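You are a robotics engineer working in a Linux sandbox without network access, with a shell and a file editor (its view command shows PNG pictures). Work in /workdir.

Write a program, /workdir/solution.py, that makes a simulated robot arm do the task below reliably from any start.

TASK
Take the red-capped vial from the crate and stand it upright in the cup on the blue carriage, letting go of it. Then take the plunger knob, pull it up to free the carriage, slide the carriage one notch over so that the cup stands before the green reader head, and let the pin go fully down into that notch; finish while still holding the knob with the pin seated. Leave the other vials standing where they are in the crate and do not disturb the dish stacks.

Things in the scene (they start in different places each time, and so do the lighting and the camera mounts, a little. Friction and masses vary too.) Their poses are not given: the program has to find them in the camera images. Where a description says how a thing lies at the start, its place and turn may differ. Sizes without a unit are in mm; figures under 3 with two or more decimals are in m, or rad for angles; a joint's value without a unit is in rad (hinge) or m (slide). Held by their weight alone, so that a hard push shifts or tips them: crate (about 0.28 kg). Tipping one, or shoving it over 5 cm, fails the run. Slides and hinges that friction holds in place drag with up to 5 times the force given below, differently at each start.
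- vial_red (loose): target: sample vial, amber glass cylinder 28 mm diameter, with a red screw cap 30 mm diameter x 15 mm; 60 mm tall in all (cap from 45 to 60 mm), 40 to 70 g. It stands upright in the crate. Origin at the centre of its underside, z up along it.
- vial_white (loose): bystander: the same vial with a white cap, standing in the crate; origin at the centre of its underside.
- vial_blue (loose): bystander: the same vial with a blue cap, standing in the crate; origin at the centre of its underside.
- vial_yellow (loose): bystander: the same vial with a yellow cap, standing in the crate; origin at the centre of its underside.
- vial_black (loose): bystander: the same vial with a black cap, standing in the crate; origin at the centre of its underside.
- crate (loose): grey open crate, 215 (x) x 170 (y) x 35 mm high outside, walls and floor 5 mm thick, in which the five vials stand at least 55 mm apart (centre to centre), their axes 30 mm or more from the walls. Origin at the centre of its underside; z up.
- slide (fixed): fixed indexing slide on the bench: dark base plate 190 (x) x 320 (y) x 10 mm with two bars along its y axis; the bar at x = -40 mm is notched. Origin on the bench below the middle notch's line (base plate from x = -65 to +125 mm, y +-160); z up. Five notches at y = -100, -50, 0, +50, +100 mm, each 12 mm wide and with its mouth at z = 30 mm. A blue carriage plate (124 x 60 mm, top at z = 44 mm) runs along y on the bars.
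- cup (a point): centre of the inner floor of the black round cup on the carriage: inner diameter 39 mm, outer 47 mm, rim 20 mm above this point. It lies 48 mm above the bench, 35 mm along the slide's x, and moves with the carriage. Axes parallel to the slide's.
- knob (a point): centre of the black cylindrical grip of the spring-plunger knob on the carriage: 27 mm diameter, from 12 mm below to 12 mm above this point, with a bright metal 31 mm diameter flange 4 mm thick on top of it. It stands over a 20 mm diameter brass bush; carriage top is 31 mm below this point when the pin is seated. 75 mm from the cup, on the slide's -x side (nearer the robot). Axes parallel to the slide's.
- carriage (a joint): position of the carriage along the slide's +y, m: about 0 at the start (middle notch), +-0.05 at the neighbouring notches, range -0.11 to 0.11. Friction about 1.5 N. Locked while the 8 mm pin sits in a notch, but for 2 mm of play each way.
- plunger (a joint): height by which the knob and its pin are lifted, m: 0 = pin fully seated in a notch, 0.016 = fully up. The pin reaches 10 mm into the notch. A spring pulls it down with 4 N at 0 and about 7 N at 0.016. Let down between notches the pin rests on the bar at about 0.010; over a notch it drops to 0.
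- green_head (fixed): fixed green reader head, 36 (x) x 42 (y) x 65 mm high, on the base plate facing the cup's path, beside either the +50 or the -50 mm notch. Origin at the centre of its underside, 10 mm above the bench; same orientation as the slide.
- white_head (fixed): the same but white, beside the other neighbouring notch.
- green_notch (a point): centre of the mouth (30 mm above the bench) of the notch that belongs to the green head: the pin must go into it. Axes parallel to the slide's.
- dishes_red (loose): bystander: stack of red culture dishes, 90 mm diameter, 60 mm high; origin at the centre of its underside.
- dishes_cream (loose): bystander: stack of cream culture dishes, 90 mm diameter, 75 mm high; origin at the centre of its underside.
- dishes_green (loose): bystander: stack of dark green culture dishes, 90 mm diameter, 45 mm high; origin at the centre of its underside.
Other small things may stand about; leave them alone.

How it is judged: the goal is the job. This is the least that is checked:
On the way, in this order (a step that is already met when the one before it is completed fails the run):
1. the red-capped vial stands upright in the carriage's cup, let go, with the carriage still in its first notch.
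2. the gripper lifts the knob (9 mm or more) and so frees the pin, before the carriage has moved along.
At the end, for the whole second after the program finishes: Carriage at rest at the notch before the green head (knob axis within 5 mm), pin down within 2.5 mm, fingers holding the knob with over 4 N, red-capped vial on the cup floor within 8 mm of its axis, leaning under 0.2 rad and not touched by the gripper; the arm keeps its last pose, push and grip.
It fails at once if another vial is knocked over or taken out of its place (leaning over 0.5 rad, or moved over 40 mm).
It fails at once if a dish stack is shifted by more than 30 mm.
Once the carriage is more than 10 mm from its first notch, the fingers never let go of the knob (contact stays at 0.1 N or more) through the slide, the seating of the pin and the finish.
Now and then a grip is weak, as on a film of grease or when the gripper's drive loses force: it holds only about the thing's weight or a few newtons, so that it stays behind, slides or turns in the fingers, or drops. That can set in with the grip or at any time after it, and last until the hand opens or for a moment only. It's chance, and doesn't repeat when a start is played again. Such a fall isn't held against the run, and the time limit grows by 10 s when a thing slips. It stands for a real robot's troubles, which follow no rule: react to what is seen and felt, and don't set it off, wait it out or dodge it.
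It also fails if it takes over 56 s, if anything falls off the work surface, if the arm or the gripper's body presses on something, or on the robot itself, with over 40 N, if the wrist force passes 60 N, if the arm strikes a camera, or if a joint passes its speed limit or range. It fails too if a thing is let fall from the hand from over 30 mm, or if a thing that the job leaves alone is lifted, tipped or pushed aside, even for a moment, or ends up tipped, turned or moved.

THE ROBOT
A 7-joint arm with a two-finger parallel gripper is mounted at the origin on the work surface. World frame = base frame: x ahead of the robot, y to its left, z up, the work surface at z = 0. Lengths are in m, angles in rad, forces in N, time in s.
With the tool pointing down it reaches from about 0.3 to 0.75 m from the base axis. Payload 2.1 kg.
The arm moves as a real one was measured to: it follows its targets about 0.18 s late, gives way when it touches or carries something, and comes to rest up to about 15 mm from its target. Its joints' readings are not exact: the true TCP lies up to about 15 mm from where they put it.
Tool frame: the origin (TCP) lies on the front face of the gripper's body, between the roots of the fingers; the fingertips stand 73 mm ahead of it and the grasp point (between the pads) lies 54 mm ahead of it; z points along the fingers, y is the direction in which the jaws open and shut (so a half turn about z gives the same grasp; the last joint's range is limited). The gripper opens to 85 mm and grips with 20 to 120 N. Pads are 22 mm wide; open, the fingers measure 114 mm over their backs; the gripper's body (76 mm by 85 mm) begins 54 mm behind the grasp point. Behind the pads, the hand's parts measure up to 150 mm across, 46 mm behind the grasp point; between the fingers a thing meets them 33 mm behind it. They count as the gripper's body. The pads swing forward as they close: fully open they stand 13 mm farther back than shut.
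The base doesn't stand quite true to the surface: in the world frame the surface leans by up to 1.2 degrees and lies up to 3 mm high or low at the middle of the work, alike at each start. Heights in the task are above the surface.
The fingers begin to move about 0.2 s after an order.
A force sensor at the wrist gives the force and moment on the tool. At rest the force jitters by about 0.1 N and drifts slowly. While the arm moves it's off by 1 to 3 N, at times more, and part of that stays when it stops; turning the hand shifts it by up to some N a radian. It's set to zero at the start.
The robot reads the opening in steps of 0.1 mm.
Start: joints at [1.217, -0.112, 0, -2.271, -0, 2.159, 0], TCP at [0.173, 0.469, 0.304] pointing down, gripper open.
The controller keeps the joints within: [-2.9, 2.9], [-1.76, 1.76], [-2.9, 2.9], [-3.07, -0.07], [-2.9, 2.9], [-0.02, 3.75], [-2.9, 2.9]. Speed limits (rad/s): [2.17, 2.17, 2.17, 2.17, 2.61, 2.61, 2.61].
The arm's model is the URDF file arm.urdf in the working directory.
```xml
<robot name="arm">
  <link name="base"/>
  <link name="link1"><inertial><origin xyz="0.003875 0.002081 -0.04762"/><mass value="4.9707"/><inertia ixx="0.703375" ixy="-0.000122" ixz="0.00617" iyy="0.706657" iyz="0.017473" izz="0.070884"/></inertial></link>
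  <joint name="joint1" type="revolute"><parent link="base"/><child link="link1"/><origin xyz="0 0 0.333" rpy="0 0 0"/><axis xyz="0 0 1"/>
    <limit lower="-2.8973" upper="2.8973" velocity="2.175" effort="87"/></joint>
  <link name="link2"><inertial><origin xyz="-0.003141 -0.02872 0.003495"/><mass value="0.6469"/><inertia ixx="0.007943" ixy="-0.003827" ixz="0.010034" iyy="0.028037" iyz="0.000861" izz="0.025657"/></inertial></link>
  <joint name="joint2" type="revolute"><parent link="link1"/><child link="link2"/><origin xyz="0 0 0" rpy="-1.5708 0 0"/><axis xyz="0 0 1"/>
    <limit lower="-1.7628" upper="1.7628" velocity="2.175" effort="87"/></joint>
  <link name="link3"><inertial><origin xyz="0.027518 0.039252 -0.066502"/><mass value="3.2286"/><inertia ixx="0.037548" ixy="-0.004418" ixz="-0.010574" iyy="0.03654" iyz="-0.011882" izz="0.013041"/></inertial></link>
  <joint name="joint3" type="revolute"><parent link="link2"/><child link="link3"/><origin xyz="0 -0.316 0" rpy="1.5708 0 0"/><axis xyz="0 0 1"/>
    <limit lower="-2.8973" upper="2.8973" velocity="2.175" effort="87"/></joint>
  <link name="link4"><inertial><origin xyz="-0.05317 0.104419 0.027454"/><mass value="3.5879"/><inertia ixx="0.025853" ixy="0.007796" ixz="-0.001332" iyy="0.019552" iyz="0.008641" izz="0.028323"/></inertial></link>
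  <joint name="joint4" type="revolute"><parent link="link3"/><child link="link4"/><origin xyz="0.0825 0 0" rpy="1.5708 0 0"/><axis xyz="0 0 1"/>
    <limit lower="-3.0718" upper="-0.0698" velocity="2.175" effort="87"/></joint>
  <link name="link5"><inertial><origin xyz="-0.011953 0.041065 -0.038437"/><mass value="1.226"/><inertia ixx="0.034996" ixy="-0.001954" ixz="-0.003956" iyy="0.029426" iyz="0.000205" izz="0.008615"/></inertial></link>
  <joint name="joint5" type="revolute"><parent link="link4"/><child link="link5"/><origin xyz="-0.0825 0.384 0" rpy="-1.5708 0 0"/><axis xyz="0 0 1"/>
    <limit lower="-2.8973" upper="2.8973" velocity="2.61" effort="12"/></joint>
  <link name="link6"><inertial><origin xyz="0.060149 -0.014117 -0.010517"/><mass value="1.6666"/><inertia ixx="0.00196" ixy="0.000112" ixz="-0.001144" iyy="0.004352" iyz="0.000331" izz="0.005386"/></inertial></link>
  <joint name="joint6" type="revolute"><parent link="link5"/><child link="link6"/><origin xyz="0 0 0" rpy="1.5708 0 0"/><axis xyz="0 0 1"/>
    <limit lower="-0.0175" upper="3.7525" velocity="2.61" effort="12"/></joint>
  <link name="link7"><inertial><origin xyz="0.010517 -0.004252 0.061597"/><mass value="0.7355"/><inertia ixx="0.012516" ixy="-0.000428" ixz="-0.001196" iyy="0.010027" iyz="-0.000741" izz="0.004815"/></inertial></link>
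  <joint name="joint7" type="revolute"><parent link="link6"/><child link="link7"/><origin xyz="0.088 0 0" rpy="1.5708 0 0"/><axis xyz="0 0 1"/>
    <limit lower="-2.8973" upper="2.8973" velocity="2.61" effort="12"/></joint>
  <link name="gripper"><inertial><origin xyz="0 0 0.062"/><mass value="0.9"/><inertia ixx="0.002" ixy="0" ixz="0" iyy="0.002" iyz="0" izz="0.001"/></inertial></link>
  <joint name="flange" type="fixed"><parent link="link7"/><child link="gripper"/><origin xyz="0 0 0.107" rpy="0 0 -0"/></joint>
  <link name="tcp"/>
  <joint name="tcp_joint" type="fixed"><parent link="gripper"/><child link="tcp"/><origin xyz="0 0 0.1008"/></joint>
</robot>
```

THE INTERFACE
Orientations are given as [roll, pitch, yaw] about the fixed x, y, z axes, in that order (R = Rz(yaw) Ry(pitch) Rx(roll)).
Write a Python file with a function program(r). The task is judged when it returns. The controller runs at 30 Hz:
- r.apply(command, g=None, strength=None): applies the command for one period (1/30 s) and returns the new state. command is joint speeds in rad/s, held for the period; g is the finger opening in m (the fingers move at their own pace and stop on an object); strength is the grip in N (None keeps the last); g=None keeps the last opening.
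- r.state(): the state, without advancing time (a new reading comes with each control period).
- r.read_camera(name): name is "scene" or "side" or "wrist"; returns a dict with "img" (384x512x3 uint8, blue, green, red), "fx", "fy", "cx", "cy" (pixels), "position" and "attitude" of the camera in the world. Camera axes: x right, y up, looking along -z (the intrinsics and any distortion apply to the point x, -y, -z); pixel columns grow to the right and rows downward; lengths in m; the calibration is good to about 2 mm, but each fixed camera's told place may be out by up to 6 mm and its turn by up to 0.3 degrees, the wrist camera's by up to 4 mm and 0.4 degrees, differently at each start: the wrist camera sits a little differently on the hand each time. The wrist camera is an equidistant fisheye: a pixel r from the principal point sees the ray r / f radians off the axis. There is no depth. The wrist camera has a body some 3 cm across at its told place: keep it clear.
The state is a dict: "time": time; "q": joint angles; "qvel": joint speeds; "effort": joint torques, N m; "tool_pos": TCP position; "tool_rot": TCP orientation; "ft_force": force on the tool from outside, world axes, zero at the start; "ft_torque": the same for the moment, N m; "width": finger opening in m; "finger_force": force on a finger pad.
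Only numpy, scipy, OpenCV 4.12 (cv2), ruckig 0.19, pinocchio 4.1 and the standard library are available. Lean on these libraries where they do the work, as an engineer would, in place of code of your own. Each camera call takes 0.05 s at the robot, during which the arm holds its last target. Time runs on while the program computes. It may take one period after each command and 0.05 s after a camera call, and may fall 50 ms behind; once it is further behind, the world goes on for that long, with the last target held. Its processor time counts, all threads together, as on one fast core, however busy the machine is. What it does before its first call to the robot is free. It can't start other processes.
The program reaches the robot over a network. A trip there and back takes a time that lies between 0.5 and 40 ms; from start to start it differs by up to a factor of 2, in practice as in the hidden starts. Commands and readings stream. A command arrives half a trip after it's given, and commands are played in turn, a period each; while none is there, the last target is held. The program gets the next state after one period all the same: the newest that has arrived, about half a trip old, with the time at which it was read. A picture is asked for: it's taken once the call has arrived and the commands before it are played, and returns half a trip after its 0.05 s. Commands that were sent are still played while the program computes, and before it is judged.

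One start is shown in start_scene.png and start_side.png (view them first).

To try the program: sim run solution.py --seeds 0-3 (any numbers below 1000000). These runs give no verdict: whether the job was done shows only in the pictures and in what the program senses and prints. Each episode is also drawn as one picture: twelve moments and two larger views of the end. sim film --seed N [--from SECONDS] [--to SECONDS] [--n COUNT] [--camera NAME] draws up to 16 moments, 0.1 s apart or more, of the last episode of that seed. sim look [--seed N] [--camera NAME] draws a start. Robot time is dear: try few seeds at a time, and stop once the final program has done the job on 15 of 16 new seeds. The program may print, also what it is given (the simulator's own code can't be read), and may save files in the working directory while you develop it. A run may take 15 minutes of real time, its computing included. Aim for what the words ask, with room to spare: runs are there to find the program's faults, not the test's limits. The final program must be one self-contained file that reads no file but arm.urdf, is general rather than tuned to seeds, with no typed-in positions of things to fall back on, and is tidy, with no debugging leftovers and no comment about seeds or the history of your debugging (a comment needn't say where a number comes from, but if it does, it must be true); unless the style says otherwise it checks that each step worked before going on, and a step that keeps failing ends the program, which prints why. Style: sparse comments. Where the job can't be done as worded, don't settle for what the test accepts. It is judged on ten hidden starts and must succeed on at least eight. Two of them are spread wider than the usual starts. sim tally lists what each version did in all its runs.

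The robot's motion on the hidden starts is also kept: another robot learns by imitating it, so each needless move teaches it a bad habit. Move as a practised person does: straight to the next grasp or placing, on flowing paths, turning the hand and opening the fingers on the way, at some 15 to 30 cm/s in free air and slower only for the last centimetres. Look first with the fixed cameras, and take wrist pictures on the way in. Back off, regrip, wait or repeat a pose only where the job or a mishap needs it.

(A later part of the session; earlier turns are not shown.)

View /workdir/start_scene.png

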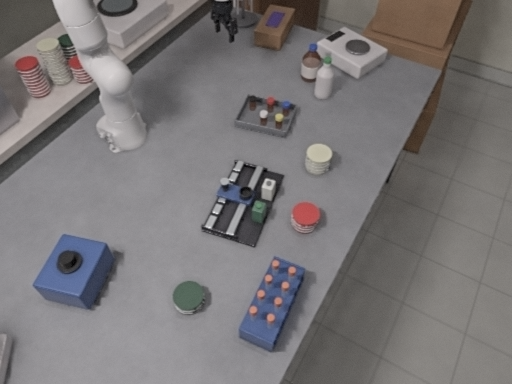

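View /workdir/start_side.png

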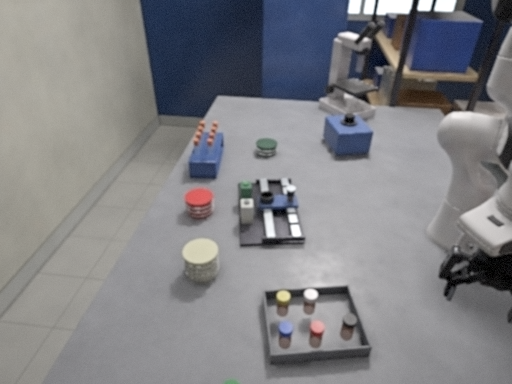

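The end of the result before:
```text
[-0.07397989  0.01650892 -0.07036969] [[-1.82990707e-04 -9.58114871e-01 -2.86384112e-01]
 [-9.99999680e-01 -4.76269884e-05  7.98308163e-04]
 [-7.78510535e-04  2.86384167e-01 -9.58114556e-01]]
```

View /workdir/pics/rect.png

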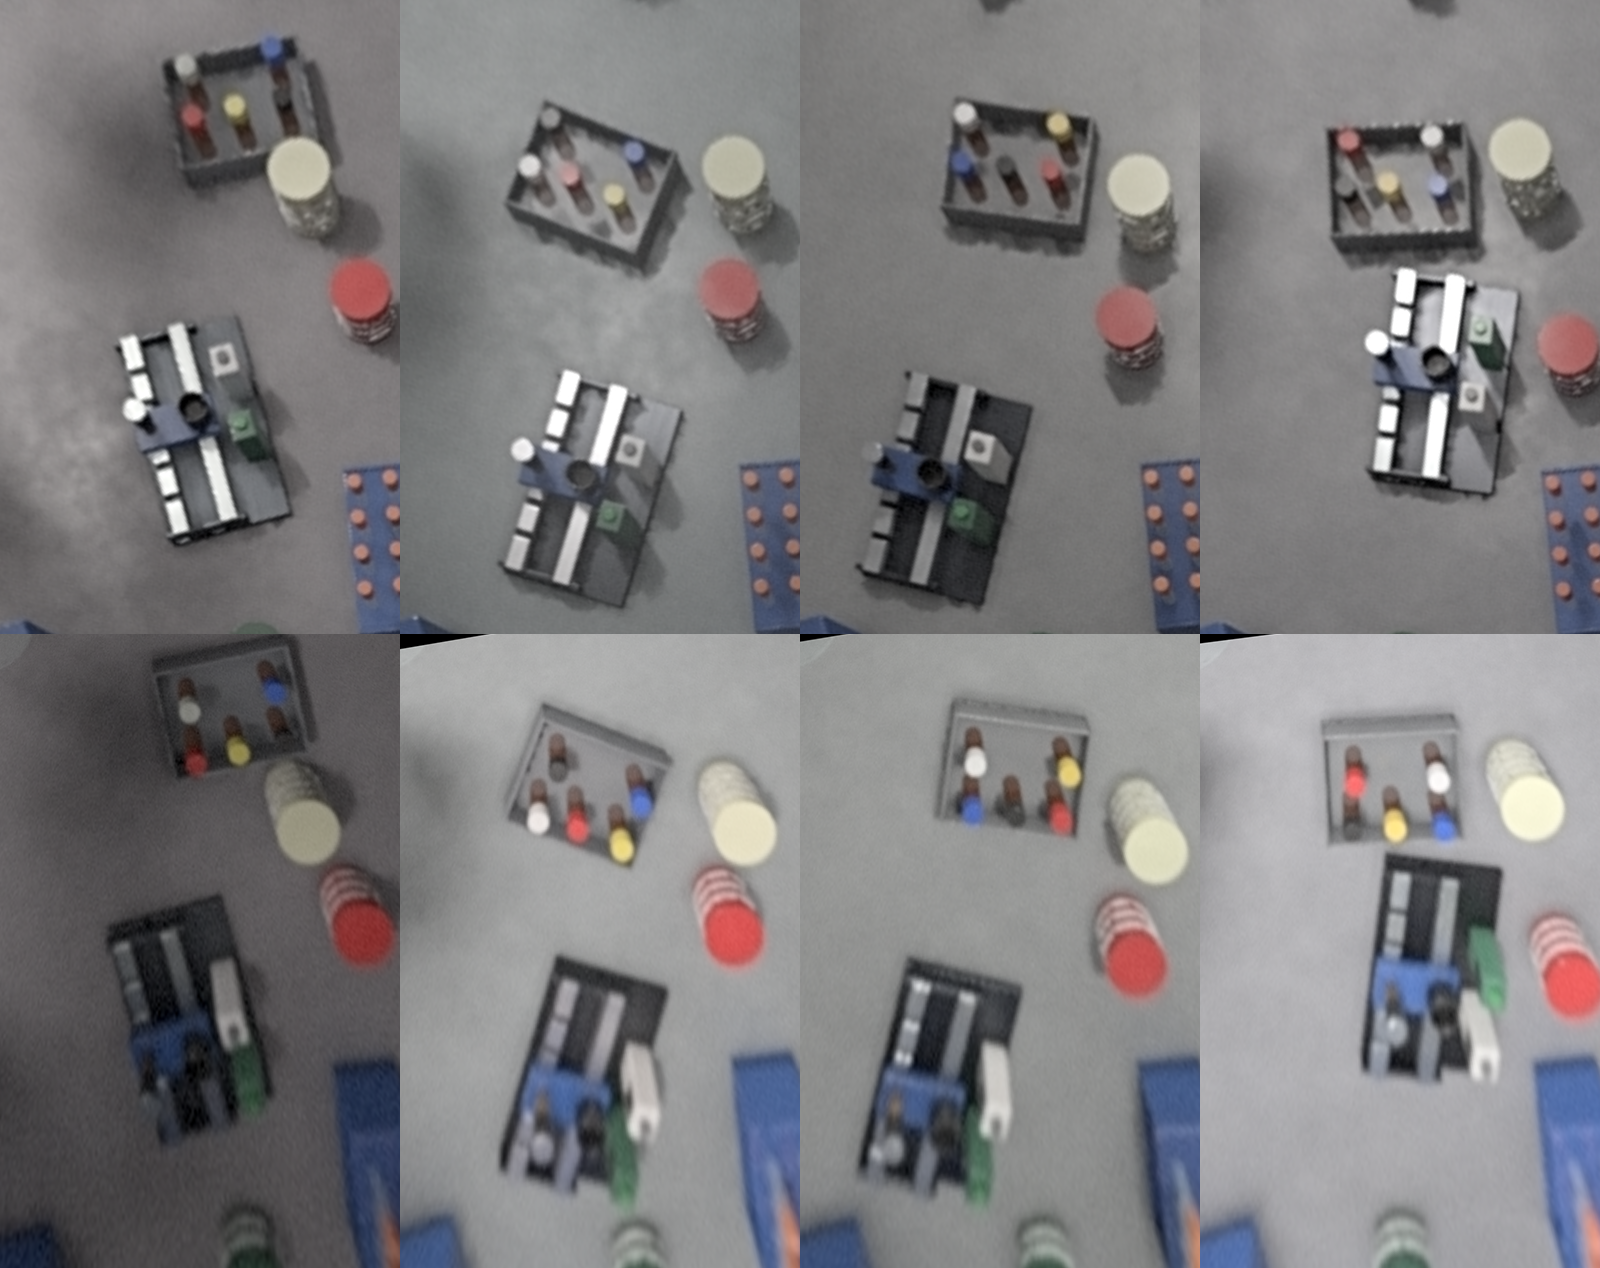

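```bash
cd /workdir; cat > probe1.py <<'E'
import pickle, time, numpy as np, cv2, pinocchio as pin
from ruckig import Ruckig, InputParameter, OutputParameter, Result
from scipy.spatial.transform import Rotation as Ro
M=pin.buildModelFromUrdf('arm.urdf');Dt=M.createData();F=M.getFrameId('tcp');DT=1/30
def proj(c,P):
    R=Ro.from_euler('xyz',c['attitude']).as_matrix()
    p=(P-c['position'])@R
    return np.stack([c['cx']+c['fx']*p[...,0]/-p[...,2],c['cy']+c['fy']*p[...,1]/p[...,2]],-1)
def blobs(c,z,fn):
    xs=np.arange(0.25,0.8,0.002);ys=np.arange(-0.4,0.5,0.002);X,Y=np.meshgrid(xs,ys)
    uv=proj(c,np.stack([X,Y,X*0+z],-1)).astype('f4')
    im=cv2.GaussianBlur(cv2.remap(c['img'],uv[...,0],uv[...,1],1),(0,0),1).astype('f4')+1
    n,l,st,ce=cv2.connectedComponentsWithStats(fn(*cv2.split(im)).astype('u1'))
    return [(st[i,4]*4,np.array([.25,-.4])+ce[i]*.002) for i in range(1,n)]
def ik(q,x):
    Rd=Ro.from_euler('xyz',[np.pi,0,x[3]]).as_matrix()
    for i in range(3):
        J=pin.computeFrameJacobian(M,Dt,q,F,pin.LOCAL_WORLD_ALIGNED);pin.framesForwardKinematics(M,Dt,q);T=Dt.oMf[F]
        q=q+np.linalg.pinv(J)@np.r_[x[:3]-T.translation,pin.log3(Rd@T.rotation.T)]
    return q
def program(r):
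    L=dict(log=[],pics=[]);s=r.state()
    side=L['side']=r.read_camera('side');L['scene']=r.read_camera('scene')
    red=[p for a,p in blobs(side,.06,lambda b,g,r:r>2*g) if 400<a<2000];car=[p for a,p in blobs(side,.044,lambda b,g,r:b>1.6*r) if 2000<a<8000 and p[0]<.68]
    print(red,car);red=max(red,key=lambda p:p[1]);car=car[0]
    q=s['q'].copy();otg=Ruckig(4,DT);I=InputParameter(4);O=OutputParameter(4)
    I.current_position=[*s['tool_pos'],s['tool_rot'][2]];I.max_velocity=[.25,.25,.2,1.2];I.max_acceleration=[.7,.7,.7,3];I.max_jerk=[4,4,4,15]
    def tick(qn,g=None):
        nonlocal q
        s=r.apply((qn-q)/DT,g);q=qn;L['log'].append((q.copy(),s))
    def pic():
        c=r.read_camera('wrist');c['k']=len(L['log']);c['s']=r.state();L['pics'].append(c)
    def go(x,g=None,every=0,rest=20):
        I.target_position=list(x);k=0
        while True:
            res=otg.update(I,O);O.pass_to_input(I);tick(ik(q,np.array(O.new_position)),g);k+=1
            if every and k%every==0:pic()
            if res!=Result.Working:break
        for i in range(rest):tick(q)
        pic()
    pic()
    go([*red,.24,.3],.05,20);go([*red,.17,.3]);go([red[0]+.004,red[1],.17,.3]);go([red[0]+.004,red[1]+.004,.17,.3]);go([*red,.24,.3],.03)
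    go([car[0]+.035,car[1],.26,0],0.03,15);go([car[0]+.035,car[1],.2,0]);go([car[0]-.04,car[1],.2,0],.055);go([car[0]+.03,car[1],.22,1.5],.085);go([car[0]+.1,car[1],.22,0],0.0)
    pickle.dump(L,open('data/p1_%d.pkl'%(time.time()*1000),'wb'))
E
sim run probe1.py --seeds 0-1; cat > v3.py <<'E'
import pickle,glob,cv2,numpy as np
fs=sorted(glob.glob('data/p1_*.pkl'))
for j,f in enumerate(fs):
    L=pickle.load(open(f,'rb'));im=[c['img'] for c in L['pics']];print(len(im))
    im=im[1:]
    while len(im)%4: im.append(im[0]*0)
    cv2.imwrite(f'pics/w{j}.png',np.vstack([np.hstack(im[i:i+4]) for i in range(0,len(im),4)]))
E
python3 v3.py; python3 -c "import matplotlib"
```

```text
seed 0: ran (21.03 s)
  peaks (forces smoothed over 0.04 s; joint_speed as a share of its limit): {'wrist_N': 1.83, 'joint_speed': 0.46}
  printed:
    [array([0.51411511, 0.23      ])] [array([ 0.50373229, -0.18906303])]
seed 1: stopped at 0.13 s: the program stopped with an error, or used up its computing time (0.13 s)
  peaks (forces smoothed over 0.04 s; joint_speed as a share of its limit): {'wrist_N': 0.04, 'joint_speed': 0.0}
  printed:
    Traceback (most recent call last):
      File "/workdir/probe1.py", line 25, in program
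        print(red,car);red=max(red,key=lambda p:p[1]);car=car[0]
                                                          ~~~^^^
    IndexError: list index out of range
    [array([0.53895455, 0.32498182])] []
seed 0 drawn, picture: /workdir/pics/film_10_0.png
2 run
17
Traceback (most recent call last):
  File "<string>", line 1, in <module>
    import matplotlib
ModuleNotFoundError: No module named 'matplotlib'
```

View /workdir/pics/w0.png

View /workdir/pics/film_10_0.png

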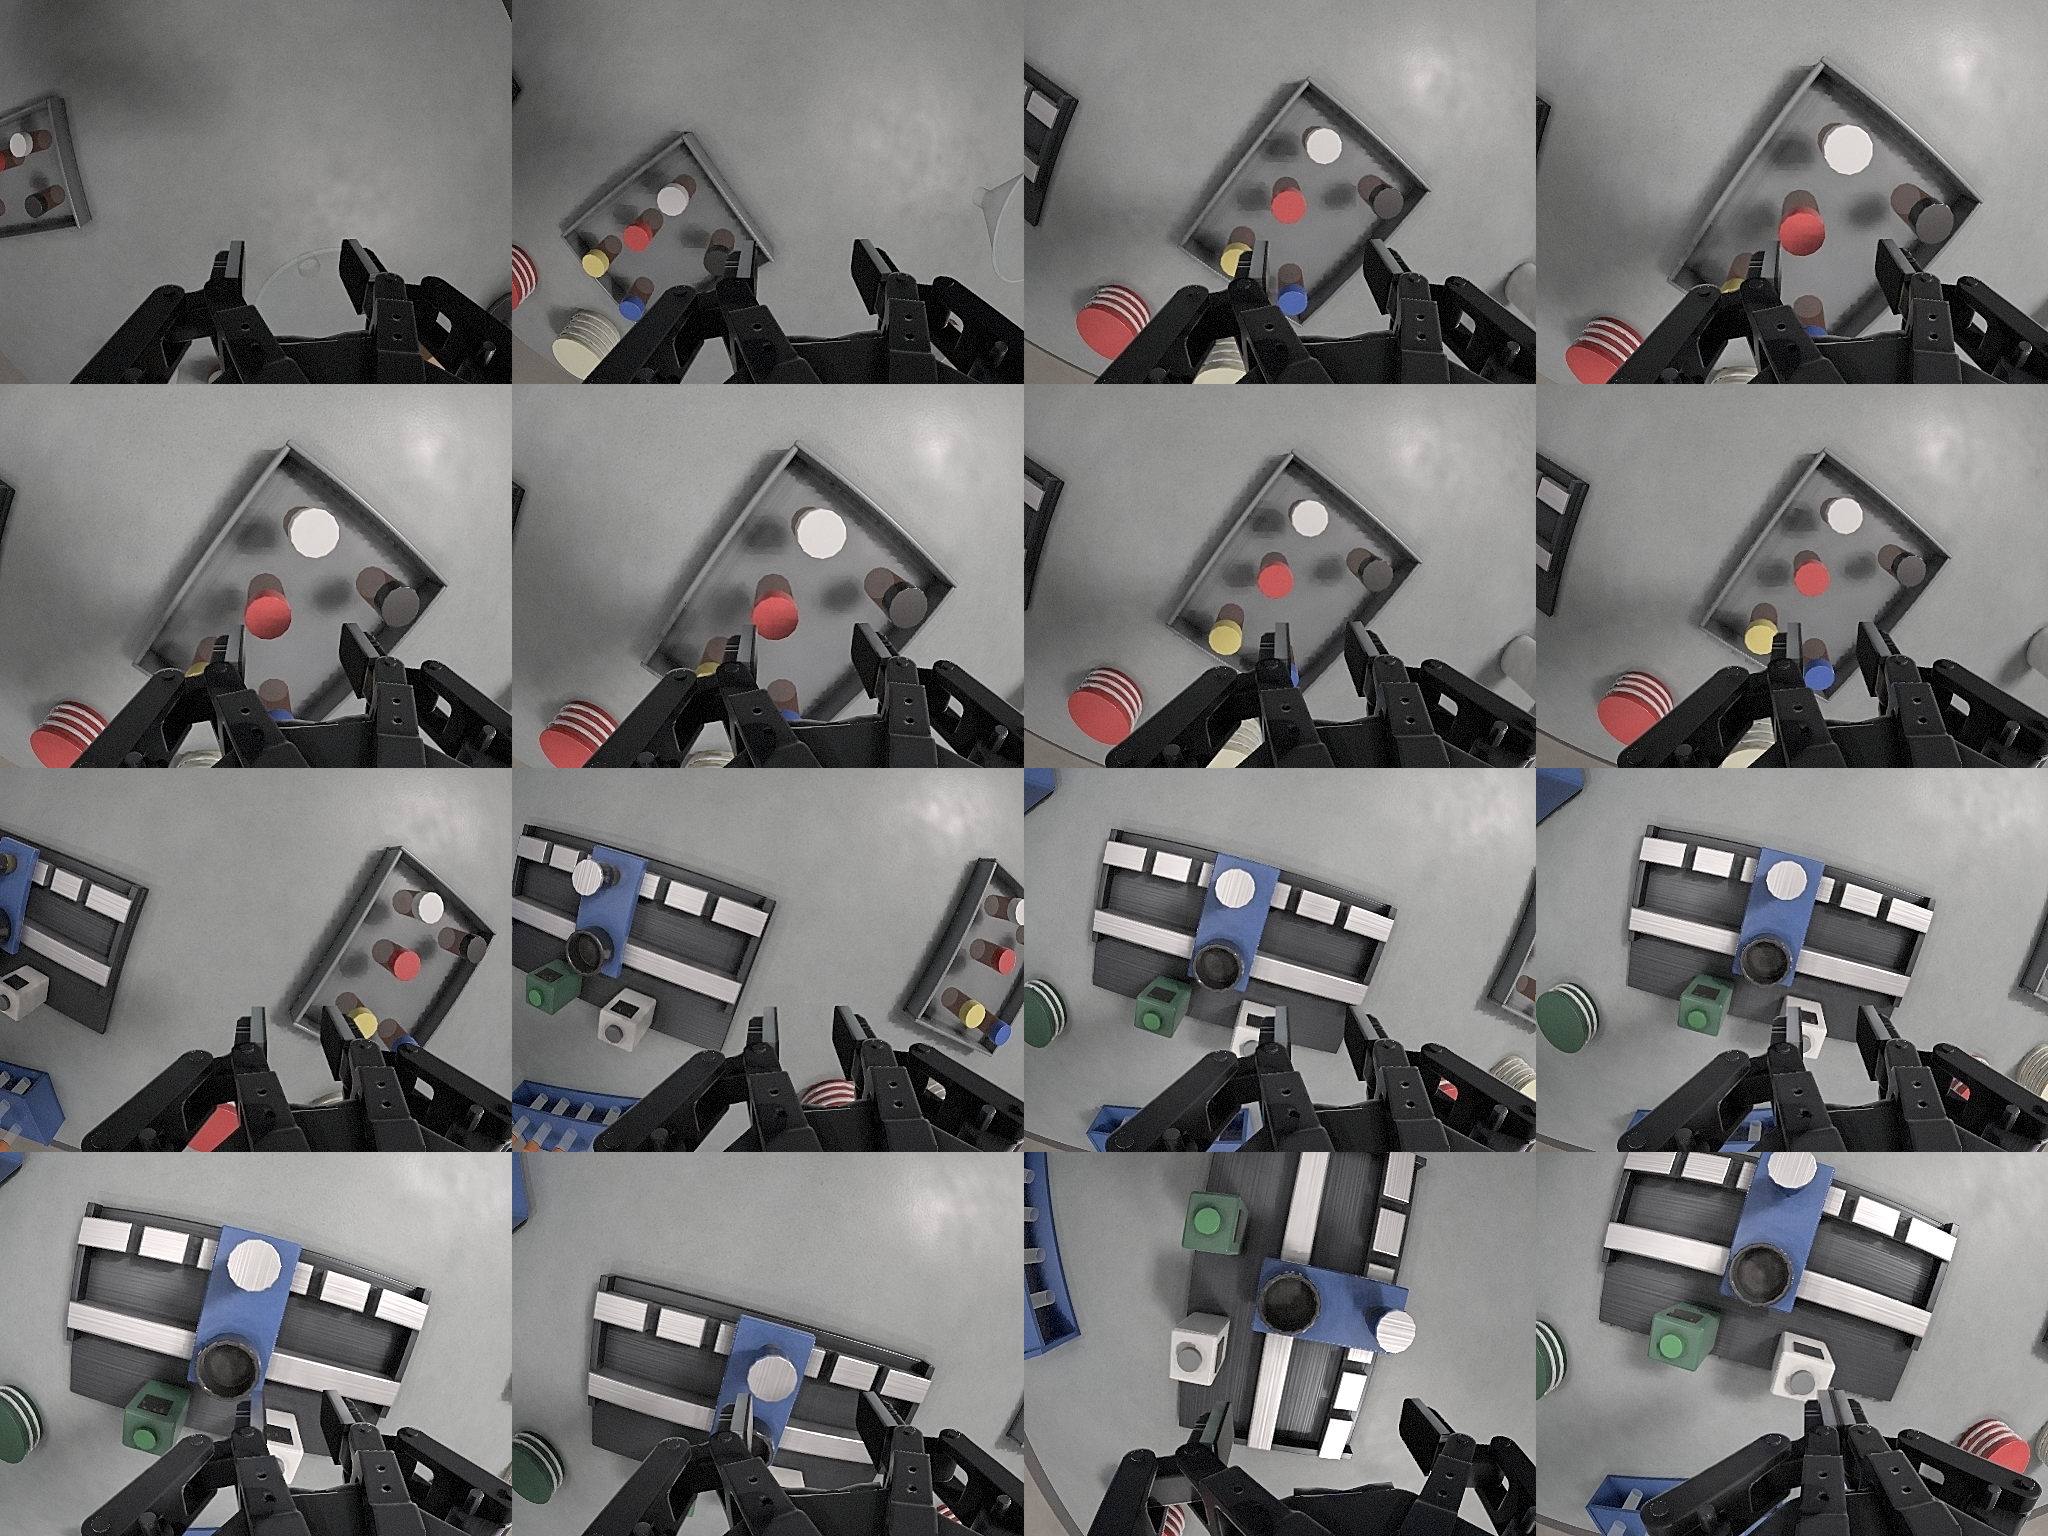

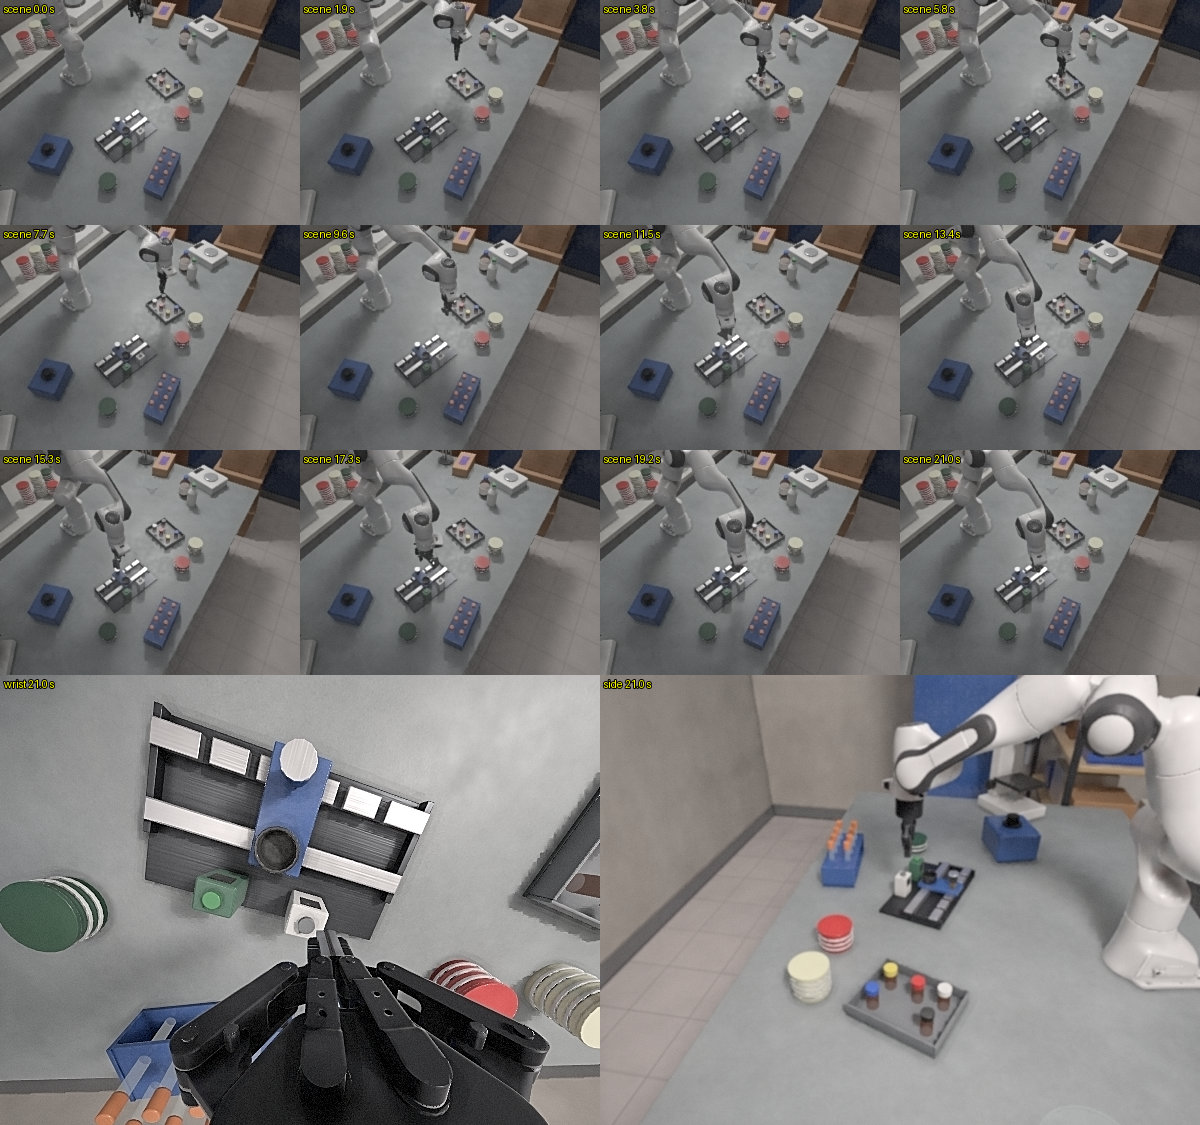

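```bash
cd /workdir; cat > a1.py <<'E'
import pickle,glob,cv2,numpy as np,pinocchio as pin
from scipy.spatial.transform import Rotation as Ro
np.set_printoptions(precision=1,suppress=True,linewidth=200)
M=pin.buildModelFromUrdf('arm.urdf');Dt=M.createData();F=M.getFrameId('tcp')
def fk(q):
    pin.framesForwardKinematics(M,Dt,q);return Dt.oMf[F].copy()
L=pickle.load(open(sorted(glob.glob('data/p1_*.pkl'))[0],'rb'))
for k,(q,s) in enumerate(L['log']):
    if k%6==0:
        T=fk(q);A=fk(s['q'])
        print(k,'%.2f'%s['time'],T.translation*1e3,(s['tool_pos']-T.translation)*1e3,pin.log3(A.rotation@T.rotation.T)*1e3,(s['q']-q)*1e3,s['ft_force'],'%.1f'%(s['width']*1e3))
for c in L['pics']:
    s=c['s'];Rt=Ro.from_euler('xyz',s['tool_rot']).as_matrix()
    print(c['k'],s['time'],Rt.T@(c['position']-s['tool_pos'])*1e3)
E
python3 a1.py
```

```text
0 0.22 [173.4 469.3 304.6] [-0.  0.  0.] [ 1.4 -0.5  0.1] [ 0.  -0.7  0.  -1.1  0.   1.8 -0.1] [-0.   0.1 -0. ] 85.4
6 0.42 [181.7 461.  299.5] [-8.   8.2  5.2] [ 1.4 -0.4 30.9] [ 11.3   7.3   9.4  22.    1.5 -13.3 -11.1] [-0.7  0.2 -0.1] 83.1
12 0.62 [215.9 432.2 291.9] [-30.5  29.9   9.6] [ -4.1   3.9 108.3] [ 44.6  34.4  35.8  65.9   9.3 -37.1 -33.7] [-1.8  1.1  0.1] 55.3
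18 0.82 [265.2 400.1 284.3] [-40.7  37.2   6.5] [-10.9  14.6 126.9] [ 58.9  34.1  49.3  59.5  20.3 -42.8 -31.7] [-1.4  0.1  0.1] 50.0
24 1.08 [315.2 368.  276.7] [-30.7  28.3   5.3] [ -5.6  20.2 103.2] [ 43.3  11.3  38.6  30.9  23.5 -37.2 -36.3] [1.3 0.5 0.1] 50.0
30 1.28 [365.2 335.9 269.1] [-42.5  31.5  10.3] [  3.2  17.  123.4] [ 53.7 -30.2  49.2  -3.6  16.4 -36.5 -30.6] [ 0.8 -0.3  0.5] 50.0
36 1.48 [415.2 303.8 261.5] [-46.9  25.2   9.8] [  9.9  12.7 124.8] [ 49.3 -72.5  45.7 -55.   -1.6 -19.4 -28.1] [ 3.  -1.   0.5] 50.0
42 1.75 [465.  271.7 253.8] [-37.5  11.3   6.6] [ -0.9   1.6 103.4] [ 32.5 -85.1  27.  -81.8 -36.5  -0.2 -21.2] [ 4.3 -2.  -0.6] 50.0
48 1.95 [502.6 241.5 246.2] [-40.6  19.1   9. ] [ -5.3  -1.2 125.5] [ 42.2 -94.1  30.5 -88.3 -53.9   1.1 -21.3] [ 4.8 -1.8 -0.3] 50.0
54 2.15 [514.  230.2 240.2] [-17.6   2.4   7.4] [-7.3 -0.  66.7] [ 15.5 -54.6   6.9 -46.3 -37.2  -5.7 -22.8] [ 4.9 -3.3 -0.5] 50.0
60 2.35 [514.1 230.  240. ] [-4.8 -8.   0.1] [-12.4   2.9  27.7] [ -2.2 -18.9  -3.5 -22.2 -22.5  -2.2 -20.1] [ 5.  -3.9 -0.4] 50.0
66 2.55 [514.1 230.  240. ] [-3.3 -7.2 -0.6] [-13.7   2.1  21.7] [ -2.2 -12.6  -3.3 -16.3 -21.2  -2.1 -14.5] [ 4.4 -3.5 -0.3] 50.0
72 2.75 [514.1 230.  240. ] [-2.7 -6.9  0.1] [-13.1   0.8  20.5] [ -2.2 -12.6  -3.3 -14.8 -21.2  -2.1 -13.2] [ 4.3 -3.2 -0.2] 50.0
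78 3.01 [514.1 230.  239.8] [-2.7 -6.9  0.3] [-13.1   0.7  20.2] [ -2.2 -12.9  -3.4 -14.6 -21.4  -2.6 -12.8] [ 4.5 -3.3 -0. ] 50.0
84 3.21 [514.1 230.  227.9] [-2.8 -6.8 12. ] [-12.7   1.2  19.6] [  0.1 -31.5  -6.   -4.7 -31.5 -29.8  -5.2] [ 4.3 -3.5 -0. ] 50.0
90 3.41 [514.1 230.  196.5] [-0.8 -5.4 34.4] [-11.2   0.4  11.5] [  7.8 -65.1 -15.6  16.1 -51.1 -80.   17.1] [ 3.9 -3.8  1.2] 50.0
96 3.61 [514.1 230.  173. ] [ 1.2 -2.2 28.6] [-15.8   0.2  -2.8] [ 15.8 -49.5 -21.1  19.1 -49.7 -71.   35.8] [ 4.5 -3.  -1.1] 50.0
102 3.81 [514.1 230.  170. ] [ 1.3 -0.7  4.2] [-26.8   2.4 -11.3] [ 17.    0.8 -16.3  15.  -32.5 -27.3  38.2] [ 4.7 -3.6 -1.5] 50.0
108 4.01 [514.1 230.  170. ] [ 1.9 -0.8 -1. ] [-29.2   1.6 -13.5] [ 16.6  12.3 -15.6  15.  -28.8 -17.   38.2] [ 4.6 -3.2  0.1] 50.0
114 4.21 [514.1 230.  170. ] [ 2.3 -1.3 -0.9] [-28.7   0.7 -14.6] [ 15.6  12.3 -15.6  15.  -28.6 -15.9  38.2] [ 4.6 -3.5  0. ] 50.0
120 4.41 [514.1 230.  170. ] [ 2.3 -1.3 -0.9] [-28.7   0.6 -14.7] [ 15.5  12.3 -15.6  15.  -28.6 -15.8  38.2] [ 4.8 -3.2  0. ] 50.0
126 4.67 [516.3 230.  170. ] [ 0.1 -1.3 -0.9] [-28.7   0.6 -14.8] [ 17.9   7.1 -15.9   7.4 -30.7 -13.   41.1] [ 4.6 -3.3 -0.3] 50.0
132 4.88 [518.1 230.  170. ] [-1.3 -1.9 -0.9] [-27.4   0.7 -15.6] [ 18.4   2.8 -16.2   1.2 -30.6 -10.3  41.5] [ 4.6 -3.6 -0.1] 50.0
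138 5.08 [518.1 230.  170. ] [-0.9 -2.7 -0.9] [-26.7   0.8 -16. ] [ 16.6   2.8 -16.2   1.2 -29.6 -10.2  39.4] [ 4.7 -3.6 -0.2] 50.0
144 5.28 [518.1 230.  170. ] [-0.9 -2.8 -0.9] [-26.7   0.8 -16. ] [ 16.5   2.8 -16.2   1.2 -29.5 -10.2  39.2] [ 4.5 -3.5 -0.1] 50.0
150 5.47 [518.1 230.  170. ] [-0.9 -2.8 -0.9] [-26.7   0.8 -16. ] [ 16.5   2.8 -16.2   1.2 -29.5 -10.2  39.2] [ 4.5 -3.5 -0.1] 50.0
156 5.74 [518.1 232.2 170. ] [-0.9 -5.  -0.9] [-26.7   0.8 -16. ] [ 14.6   0.7 -17.6  -2.2 -29.9  -9.   35.8] [ 4.7 -3.4 -0. ] 50.0
162 5.94 [518.1 234.  170. ] [-1.5 -5.3 -1. ] [-25.5   1.2 -14.1] [ 13.   -1.2 -16.1  -5.  -29.4  -7.6  33.1] [ 4.8 -3.5 -0.2] 50.0
168 6.14 [518.1 234.  170. ] [-2.  -4.  -1.1] [-24.7   1.4 -12.2] [ 13.   -1.2 -13.8  -5.  -28.9  -7.3  33.1] [ 4.6 -3.4 -0.1] 50.0
174 6.34 [518.1 234.  170. ] [-2.  -4.  -1.1] [-24.6   1.4 -12.2] [ 13.   -1.2 -13.8  -5.  -28.9  -7.3  33.1] [ 4.7 -3.5 -0.3] 50.0
180 6.54 [518.1 234.  170. ] [-2.  -4.  -1.1] [-24.6   1.4 -12.2] [ 13.   -1.2 -13.8  -5.  -28.9  -7.2  33.1] [ 4.6 -3.4 -0.1] 50.0
186 6.80 [517.4 233.3 173.1] [-1.3 -3.3 -4.2] [-24.6   1.4 -12.2] [ 11.6   7.1 -11.6  -2.6 -24.5  -2.   30.8] [ 4.7 -3.4  0.1] 50.0
192 7.00 [516.4 232.3 196.8] [  0.6  -1.7 -26.3] [-22.5  -1.4 -12. ] [ 3.  53.1  0.4 -6.1  3.7 47.3 12.6] [ 4.5 -3.4 -0.9] 30.3
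198 7.20 [515.3 231.2 228.1] [  3.3   2.7 -39. ] [ -5.7  -4.7 -11.6] [ -5.3  78.6  10.7 -11.   36.6  84.9  -9.3] [ 4.3 -3.3 -0.9] 30.0
204 7.40 [514.3 230.1 239.8] [  4.5   3.7 -17.8] [ 9.3 -4.1 -3.3] [ -7.7  41.2   8.7   0.6  31.7  44.3 -16.9] [ 4.6 -3.1  1.6] 30.0
210 7.60 [514.1 230.  240. ] [ 3.1  1.9 -1.9] [16.8 -4.3  0.2] [ -7.7   8.2   5.3   2.9  22.2  14.7 -17.1] [ 4.5 -3.5  0.6] 30.0
216 7.80 [514.1 230.  240. ] [ 2.7  1.6 -1.6] [15.8 -2.6  0.8] [ -7.7   7.1   5.1   2.8  21.1  11.8 -17.1] [ 4.9 -3.1  0.1] 30.0
222 8.00 [514.1 230.  240. ] [ 2.6  1.5 -1.6] [15.6 -2.3  0.9] [ -7.7   7.1   5.1   2.9  21.   11.5 -17.1] [ 4.7 -3.2 -0. ] 30.0
228 8.27 [514.3 229.8 240.2] [ 2.4  1.7 -1.8] [15.6 -2.2  1.7] [ -7.5   7.1   5.4   2.3  20.9  11.9 -17.3] [ 4.7 -3.1 -0. ] 30.0
234 8.47 [516.6 217.9 242.1] [ 0.3 13.1 -3.7] [15.4 -2.4 24.8] [  1.9  17.   15.6  10.5  23.9  13.4 -22.4] [ 4.2 -2.9  0. ] 30.0
240 8.67 [519.  179.7 244. ] [ 2.7 39.3 -5.1] [ 9.7 -3.3 35.1] [30.5 52.3 28.7 51.  33.8  3.7  4.8] [ 4.3 -2.9 -0.6] 30.0
246 8.93 [521.3 129.9 245.9] [10.4 43.6 -5.7] [-5.3 -4.4  2.8] [37.9 73.3 29.8 72.8 30.5 -3.9 48.7] [ 4.3 -3.4  0.6] 30.0
252 9.12 [523.6  79.9 247.7] [11.  48.5 -5.4] [-10.4  -2.   -2.2] [46.6 70.3 35.6 67.6 27.1 -5.7 69.5] [ 5.1 -3.7  0.7] 30.0
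258 9.39 [526.   29.9 249.6] [10.8 29.4 -3.5] [ -9.7  -0.6 -15.4] [30.5 48.1 21.9 44.  19.1 -3.3 56.9] [ 4.3 -6.5  0.6] 30.0
264 9.59 [528.3 -20.1 251.5] [ 8.6 43.8 -3.7] [-7.8 -1.1 -6.1] [46.3 33.5 35.6 26.5 12.1  3.  81. ] [ 6.  -3.8  0.6] 30.0
270 9.79 [530.7 -70.1 253.4] [ 6.3 46.  -4.5] [-10.8  -2.3  -2.9] [52.5 12.5 36.3  1.2 -6.5 13.3 95.8] [ 4.8 -3.8  0.1] 30.0
276 10.06 [ 533.  -120.1  255.3] [-1.8 35.3 -4.9] [-14.6  -3.4  -2.7] [ 45.3 -26.   25.5 -40.4 -40.3  28.8  96.8] [ 5.4 -3.6 -0.3] 30.0
282 10.26 [ 535.4 -165.5  257.2] [-6.4 42.1 -2.3] [-13.4  -8.2   6.9] [ 59.3 -67.1  24.2 -75.6 -70.5  41.2 114.4] [ 3.9 -4.  -0.6] 30.0
288 10.52 [ 537.7 -187.2  259.1] [-8.7 11.1 -0. ] [-10.1 -10.4  -3.2] [ 21.2 -51.9   3.1 -56.4 -48.8  34.2  51. ] [ 5.1 -7.1  0.4] 30.0
294 10.72 [ 538.7 -189.1  260. ] [-6.5  2.  -0.6] [-12.6  -7.2 -11.7] [  7.5 -30.8   0.4 -36.5 -35.   27.   36.4] [ 5.2 -5.8  0.6] 30.0
300 10.92 [ 538.7 -189.1  260. ] [-3.7  1.5 -0.8] [-15.8  -4.4 -13.2] [  7.3 -18.9   0.4 -24.7 -30.5  22.2  36.4] [ 5.4 -5.5  0. ] 30.0
306 11.12 [ 538.7 -189.1  260. ] [-3.2  1.4 -0.9] [-16.6  -3.5 -13.2] [  7.3 -16.7   0.4 -22.6 -30.1  21.1  36.4] [ 4.9 -5.3 -0. ] 30.0
312 11.32 [ 538.7 -189.1  260. ] [-3.2  1.4 -0.8] [-16.6  -3.5 -13.2] [  7.3 -16.7   0.4 -22.3 -30.1  20.8  36.4] [ 4.9 -5.5 -0.2] 30.0
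318 11.58 [ 538.7 -189.1  256.9] [-3.2  1.4  2.3] [-16.6  -3.5 -13.2] [  8.8 -21.9  -1.1 -19.2 -34.9  14.   39.7] [ 5.1 -5.4 -0.1] 30.0
324 11.78 [ 538.7 -189.1  234. ] [-3.2  2.1 22.3] [-12.5  -0.3 -15.2] [ 21.1 -55.3 -14.6   1.  -64.2 -34.8  62.1] [ 5.6 -5.7  0.8] 30.0
330 11.98 [ 538.7 -189.1  207. ] [-1.5  2.1 32.4] [ -7.1   7.  -16.8] [ 33.1 -64.  -31.8  17.9 -72.7 -68.7  69.6] [ 5.7 -5.6  1. ] 30.0
336 12.18 [ 538.7 -189.1  200. ] [ 0.2  1.2 12.2] [-13.5  15.5 -16.6] [ 24.3 -16.7 -22.   13.7 -40.9 -36.2  49.9] [ 5.5 -5.3 -0.5] 30.0
342 12.38 [ 538.7 -189.1  200. ] [0.5 0.1 0.6] [-21.1  22.5 -15.8] [ 19.4  11.2 -15.9  13.1 -27.3 -18.7  41.1] [ 5.1 -5.  -0.6] 30.0
348 12.58 [ 538.7 -189.1  200. ] [ 0.5 -0.7  0.5] [-21.4  21.4 -15.9] [ 18.   11.6 -15.8  13.1 -26.7 -17.2  39.6] [ 5.3 -5.2  0.1] 30.0
354 12.78 [ 538.7 -189.1  200. ] [ 0.5 -1.   0.5] [-21.5  21.2 -16.1] [ 17.4  11.6 -15.8  13.1 -26.6 -17.   39.1] [ 5.2 -5.2  0.2] 30.0
360 13.04 [ 538.1 -189.1  200. ] [ 1.1 -1.   0.5] [-21.5  21.2 -16. ] [ 16.8  13.5 -15.1  15.5 -25.4 -17.9  38.7] [ 5.2 -5.2  0.2] 30.0
366 13.24 [ 522.1 -189.1  200. ] [17.  -1.1  0.4] [-21.5  21.3 -16.3] [  1.5  59.    2.5  72.6   4.8 -40.1  29.6] [ 5.5 -5.2  0.4] 42.0
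372 13.44 [ 488.5 -189.1  200. ] [40.7 -3.2 -3.8] [-18.5  21.3 -23.2] [-25.1 142.5  35.6 154.4  79.6 -63.4  -2.2] [ 5.9 -4.4  0.1] 55.0
378 13.64 [ 466.1 -189.1  200. ] [ 33.7 -10.6  -4.9] [-22.2  27.  -12.8] [-26.6 141.7  30.5 136.3  86.7 -52.7 -34.4] [ 4.6 -5.6 -0.8] 55.0
384 13.84 [ 463.7 -189.1  200. ] [ 11.9 -10.8  -2.3] [-9.1 21.7  0.4] [-22.4  68.1  13.3  64.4  40.8 -33.1 -35.6] [ 4.1 -5.8  0.1] 55.0
390 14.04 [ 463.7 -189.1  200. ] [ 5.9 -6.2 -1.2] [ 1.5 14.6  5.6] [-18.4  37.9  11.4  37.5  29.7 -25.  -32.6] [ 4.9 -4.9  0.1] 55.0
396 14.24 [ 463.7 -189.1  200. ] [ 5.9 -4.1 -2. ] [ 1.7 14.1  7.7] [-14.4  36.8  11.4  33.8  29.5 -21.9 -30.8] [ 5.2 -5.1  0.1] 55.0
402 14.44 [ 463.7 -189.1  200. ] [ 5.9 -3.8 -2.1] [ 1.6 14.   7.9] [-13.9  36.8  11.4  33.5  29.5 -21.4 -30.6] [ 5.2 -5.2 -0. ] 55.0
408 14.71 [ 466.5 -189.1  201.3] [ 3.2 -3.8 -3.3] [ 1.5 13.9 -3.7] [-13.4  31.2   9.1  23.9  24.3 -15.6 -17.4] [ 5.3 -5.4  0. ] 55.0
414 14.91 [ 475.  -189.1  203.6] [-4.7 -2.6 -5.6] [  0.7  13.6 -98.9] [-2.9 10.  -3.8 -4.9  4.8 -1.6 88.2] [ 4.8 -5.6 -0.3] 75.9
420 15.11 [ 483.5 -189.1  205.9] [-9.8  0.2 -6.2] [  -1.1    9.1 -210.5] [ 17.9 -10.  -22.  -29.5 -11.   12.5 212.3] [ 4.6 -4.1  0.1] 84.9
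426 15.31 [ 492.  -189.1  208.2] [-10.5   3.1  -3.2] [  -3.8   -4.1 -250.4] [ 39.  -28.6 -37.3 -44.7 -23.6  26.5 265.9] [ 3.7 -3.2 -0.4] 84.9
432 15.51 [ 500.5 -189.1  210.5] [-11.3   3.9  -1.3] [  -8.2  -10.2 -256.3] [ 47.1 -38.7 -43.  -53.2 -33.6  33.6 280.4] [ 3.6 -2.3  0.1] 84.9
438 15.71 [ 509.  -189.1  212.8] [-12.4   3.1  -0.9] [ -13.4   -9.  -256.6] [ 49.1 -40.4 -45.2 -56.2 -39.6  34.5 283.9] [ 3.  -1.1  0.8] 84.9
444 15.91 [ 517.5 -189.1  215.1] [-12.7   3.   -1. ] [ -15.1   -8.  -253. ] [ 50.2 -39.7 -45.8 -57.4 -38.3  34.6 279.2] [ 1.6  0.3 -0.6] 84.9
450 16.11 [ 526.1 -189.1  217.4] [-12.9   3.   -1. ] [ -15.8   -6.7 -194.1] [ 45.  -39.8 -39.9 -58.5 -37.7  34.5 219.7] [-0.2  0.   0.3] 84.9
456 16.31 [ 533.3 -189.1  219.6] [-12.1   2.6  -1. ] [-15.6  -5.4 -91.8] [ 33.1 -38.  -27.8 -55.4 -36.6  33.  116.2] [-1.4 -0.5  0.1] 84.9
462 16.51 [ 533.7 -189.1  220. ] [-6.1  2.2  0.4] [-16.3  -3.7 -33.2] [ 24.  -22.9 -17.7 -31.8 -29.6  21.6  56.1] [-1.4  0.4  0.2] 84.9
468 16.71 [ 533.7 -189.1  220. ] [-4.5  1.8  0.3] [-17.5  -1.8 -19.8] [ 21.9 -17.2 -15.7 -24.8 -28.5  18.1  42.7] [-1.7  0.4  0.2] 84.9
474 16.91 [ 533.7 -189.1  220. ] [-4.5  1.5  0.2] [-17.6  -1.3 -17.1] [ 21.2 -16.5 -15.5 -24.2 -28.5  17.7  39.7] [-1.7  0.2  0.1] 84.9
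480 17.18 [ 533.8 -189.1  220. ] [-4.5  1.5  0.2] [-17.6  -1.3 -16.4] [ 21.1 -16.6 -15.4 -24.2 -28.5  17.6  38.9] [-1.8  0.3 -0. ] 84.9
486 17.38 [ 539.3 -189.1  220. ] [-9.7  1.5  0.3] [-16.9  -1.4  14.4] [ 20.4 -32.4 -15.7 -43.1 -38.   24.2  11. ] [-1.9  0.  -0.3] 82.6
492 17.57 [ 547.8 -189.1  220. ] [-13.9   1.4   1.1] [-10.   -5.  131.1] [   7.7  -48.5   -4.7  -59.   -40.2   30.  -109.2] [-2.3  0.5 -0.4] 54.9
498 17.77 [ 556.3 -189.1  220. ] [-14.5   1.3   1. ] [ -4.9  -7.5 227.4] [ -15.1  -54.8   19.   -62.7  -42.6   33.2 -206. ] [-1.   0.5 -0.1] 23.7
504 17.98 [ 564.8 -189.1  220. ] [-14.7   0.1   0.2] [ -1.6  -8.1 253.9] [ -34.4  -57.1   37.9  -62.9  -45.9   35.5 -233.7] [0.  0.6 0.7] 0.0
510 18.18 [ 573.3 -189.1  220. ] [-14.7  -0.6   0.1] [ -0.3  -8.3 259. ] [ -38.7  -59.4   43.2  -63.6  -48.3   37.4 -239.1] [ 1.8 -1.1 -0.5] 0.0
516 18.38 [ 581.9 -189.1  220. ] [-14.6  -0.4   0.1] [  0.4  -8.5 260.1] [ -37.8  -61.9   45.2  -64.7  -50.8   39.5 -239.1] [ 3.6 -1.1  1.1] 0.0
522 18.57 [ 590.4 -189.1  220. ] [-14.5  -0.5   0. ] [  0.9  -8.4 245.3] [ -34.   -63.5   43.7  -65.7  -51.6   41.2 -225. ] [ 3.6 -2.5  0.5] 0.0
528 18.77 [ 598.9 -189.1  220. ] [-14.4  -0.6   0. ] [  0.7  -7.7 163.9] [ -19.7  -60.    30.1  -66.   -44.9   40.8 -148.8] [ 4.9 -4.2  0.7] 0.0
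534 18.98 [ 603.7 -189.1  220. ] [-10.5  -0.4  -0. ] [-1.4 -6.6 66.9] [ -8.4 -43.2  17.2 -50.4 -31.5  32.8 -56.8] [ 4.8 -5.  -0.2] 0.0
540 19.18 [ 603.7 -189.1  220. ] [-5.2 -0.6 -0.6] [-5.6 -4.4 30.4] [ -8.3 -23.8  14.9 -28.2 -23.6  23.7 -20.5] [ 5.1 -4.7  0.2] 0.0
546 19.38 [ 603.7 -189.1  220. ] [-4.3 -1.1 -0.8] [-7.2 -3.2 22.8] [ -8.3 -19.4  13.7 -23.4 -22.7  21.4 -13.1] [ 4.8 -5.1 -0.1] 0.0
552 19.57 [ 603.7 -189.1  220. ] [-4.3 -1.4 -0.5] [-7.3 -3.2 21.2] [ -8.3 -19.3  13.1 -22.7 -22.7  20.6 -11.8] [ 5.2 -5.   0. ] 0.0
0 0.1833 [-74.   16.5 -70.4]
20 0.9167 [-72.9   0.6 -72.7]
40 1.65 [-78.6   2.8 -72.5]
77 2.9417 [-74.   16.5 -70.4]
122 4.5083 [-74.   16.5 -70.4]
152 5.575 [-74.   16.5 -70.4]
182 6.6333 [-74.   16.5 -70.4]
227 8.2 [-74.   16.5 -70.4]
242 8.7583 [-74.1   8.8 -70.1]
257 9.325 [-71.9   1.8 -69.7]
272 9.8917 [-71.4   1.8 -70.2]
287 10.45 [-73.8   7.2 -69.8]
314 11.4167 [-74.   16.5 -70.4]
358 12.9417 [-74.   16.5 -70.4]
404 14.5417 [-74.   16.5 -70.4]
480 17.1417 [-74.   16.5 -70.4]
556 19.7333 [-74.   16.5 -70.4]
```

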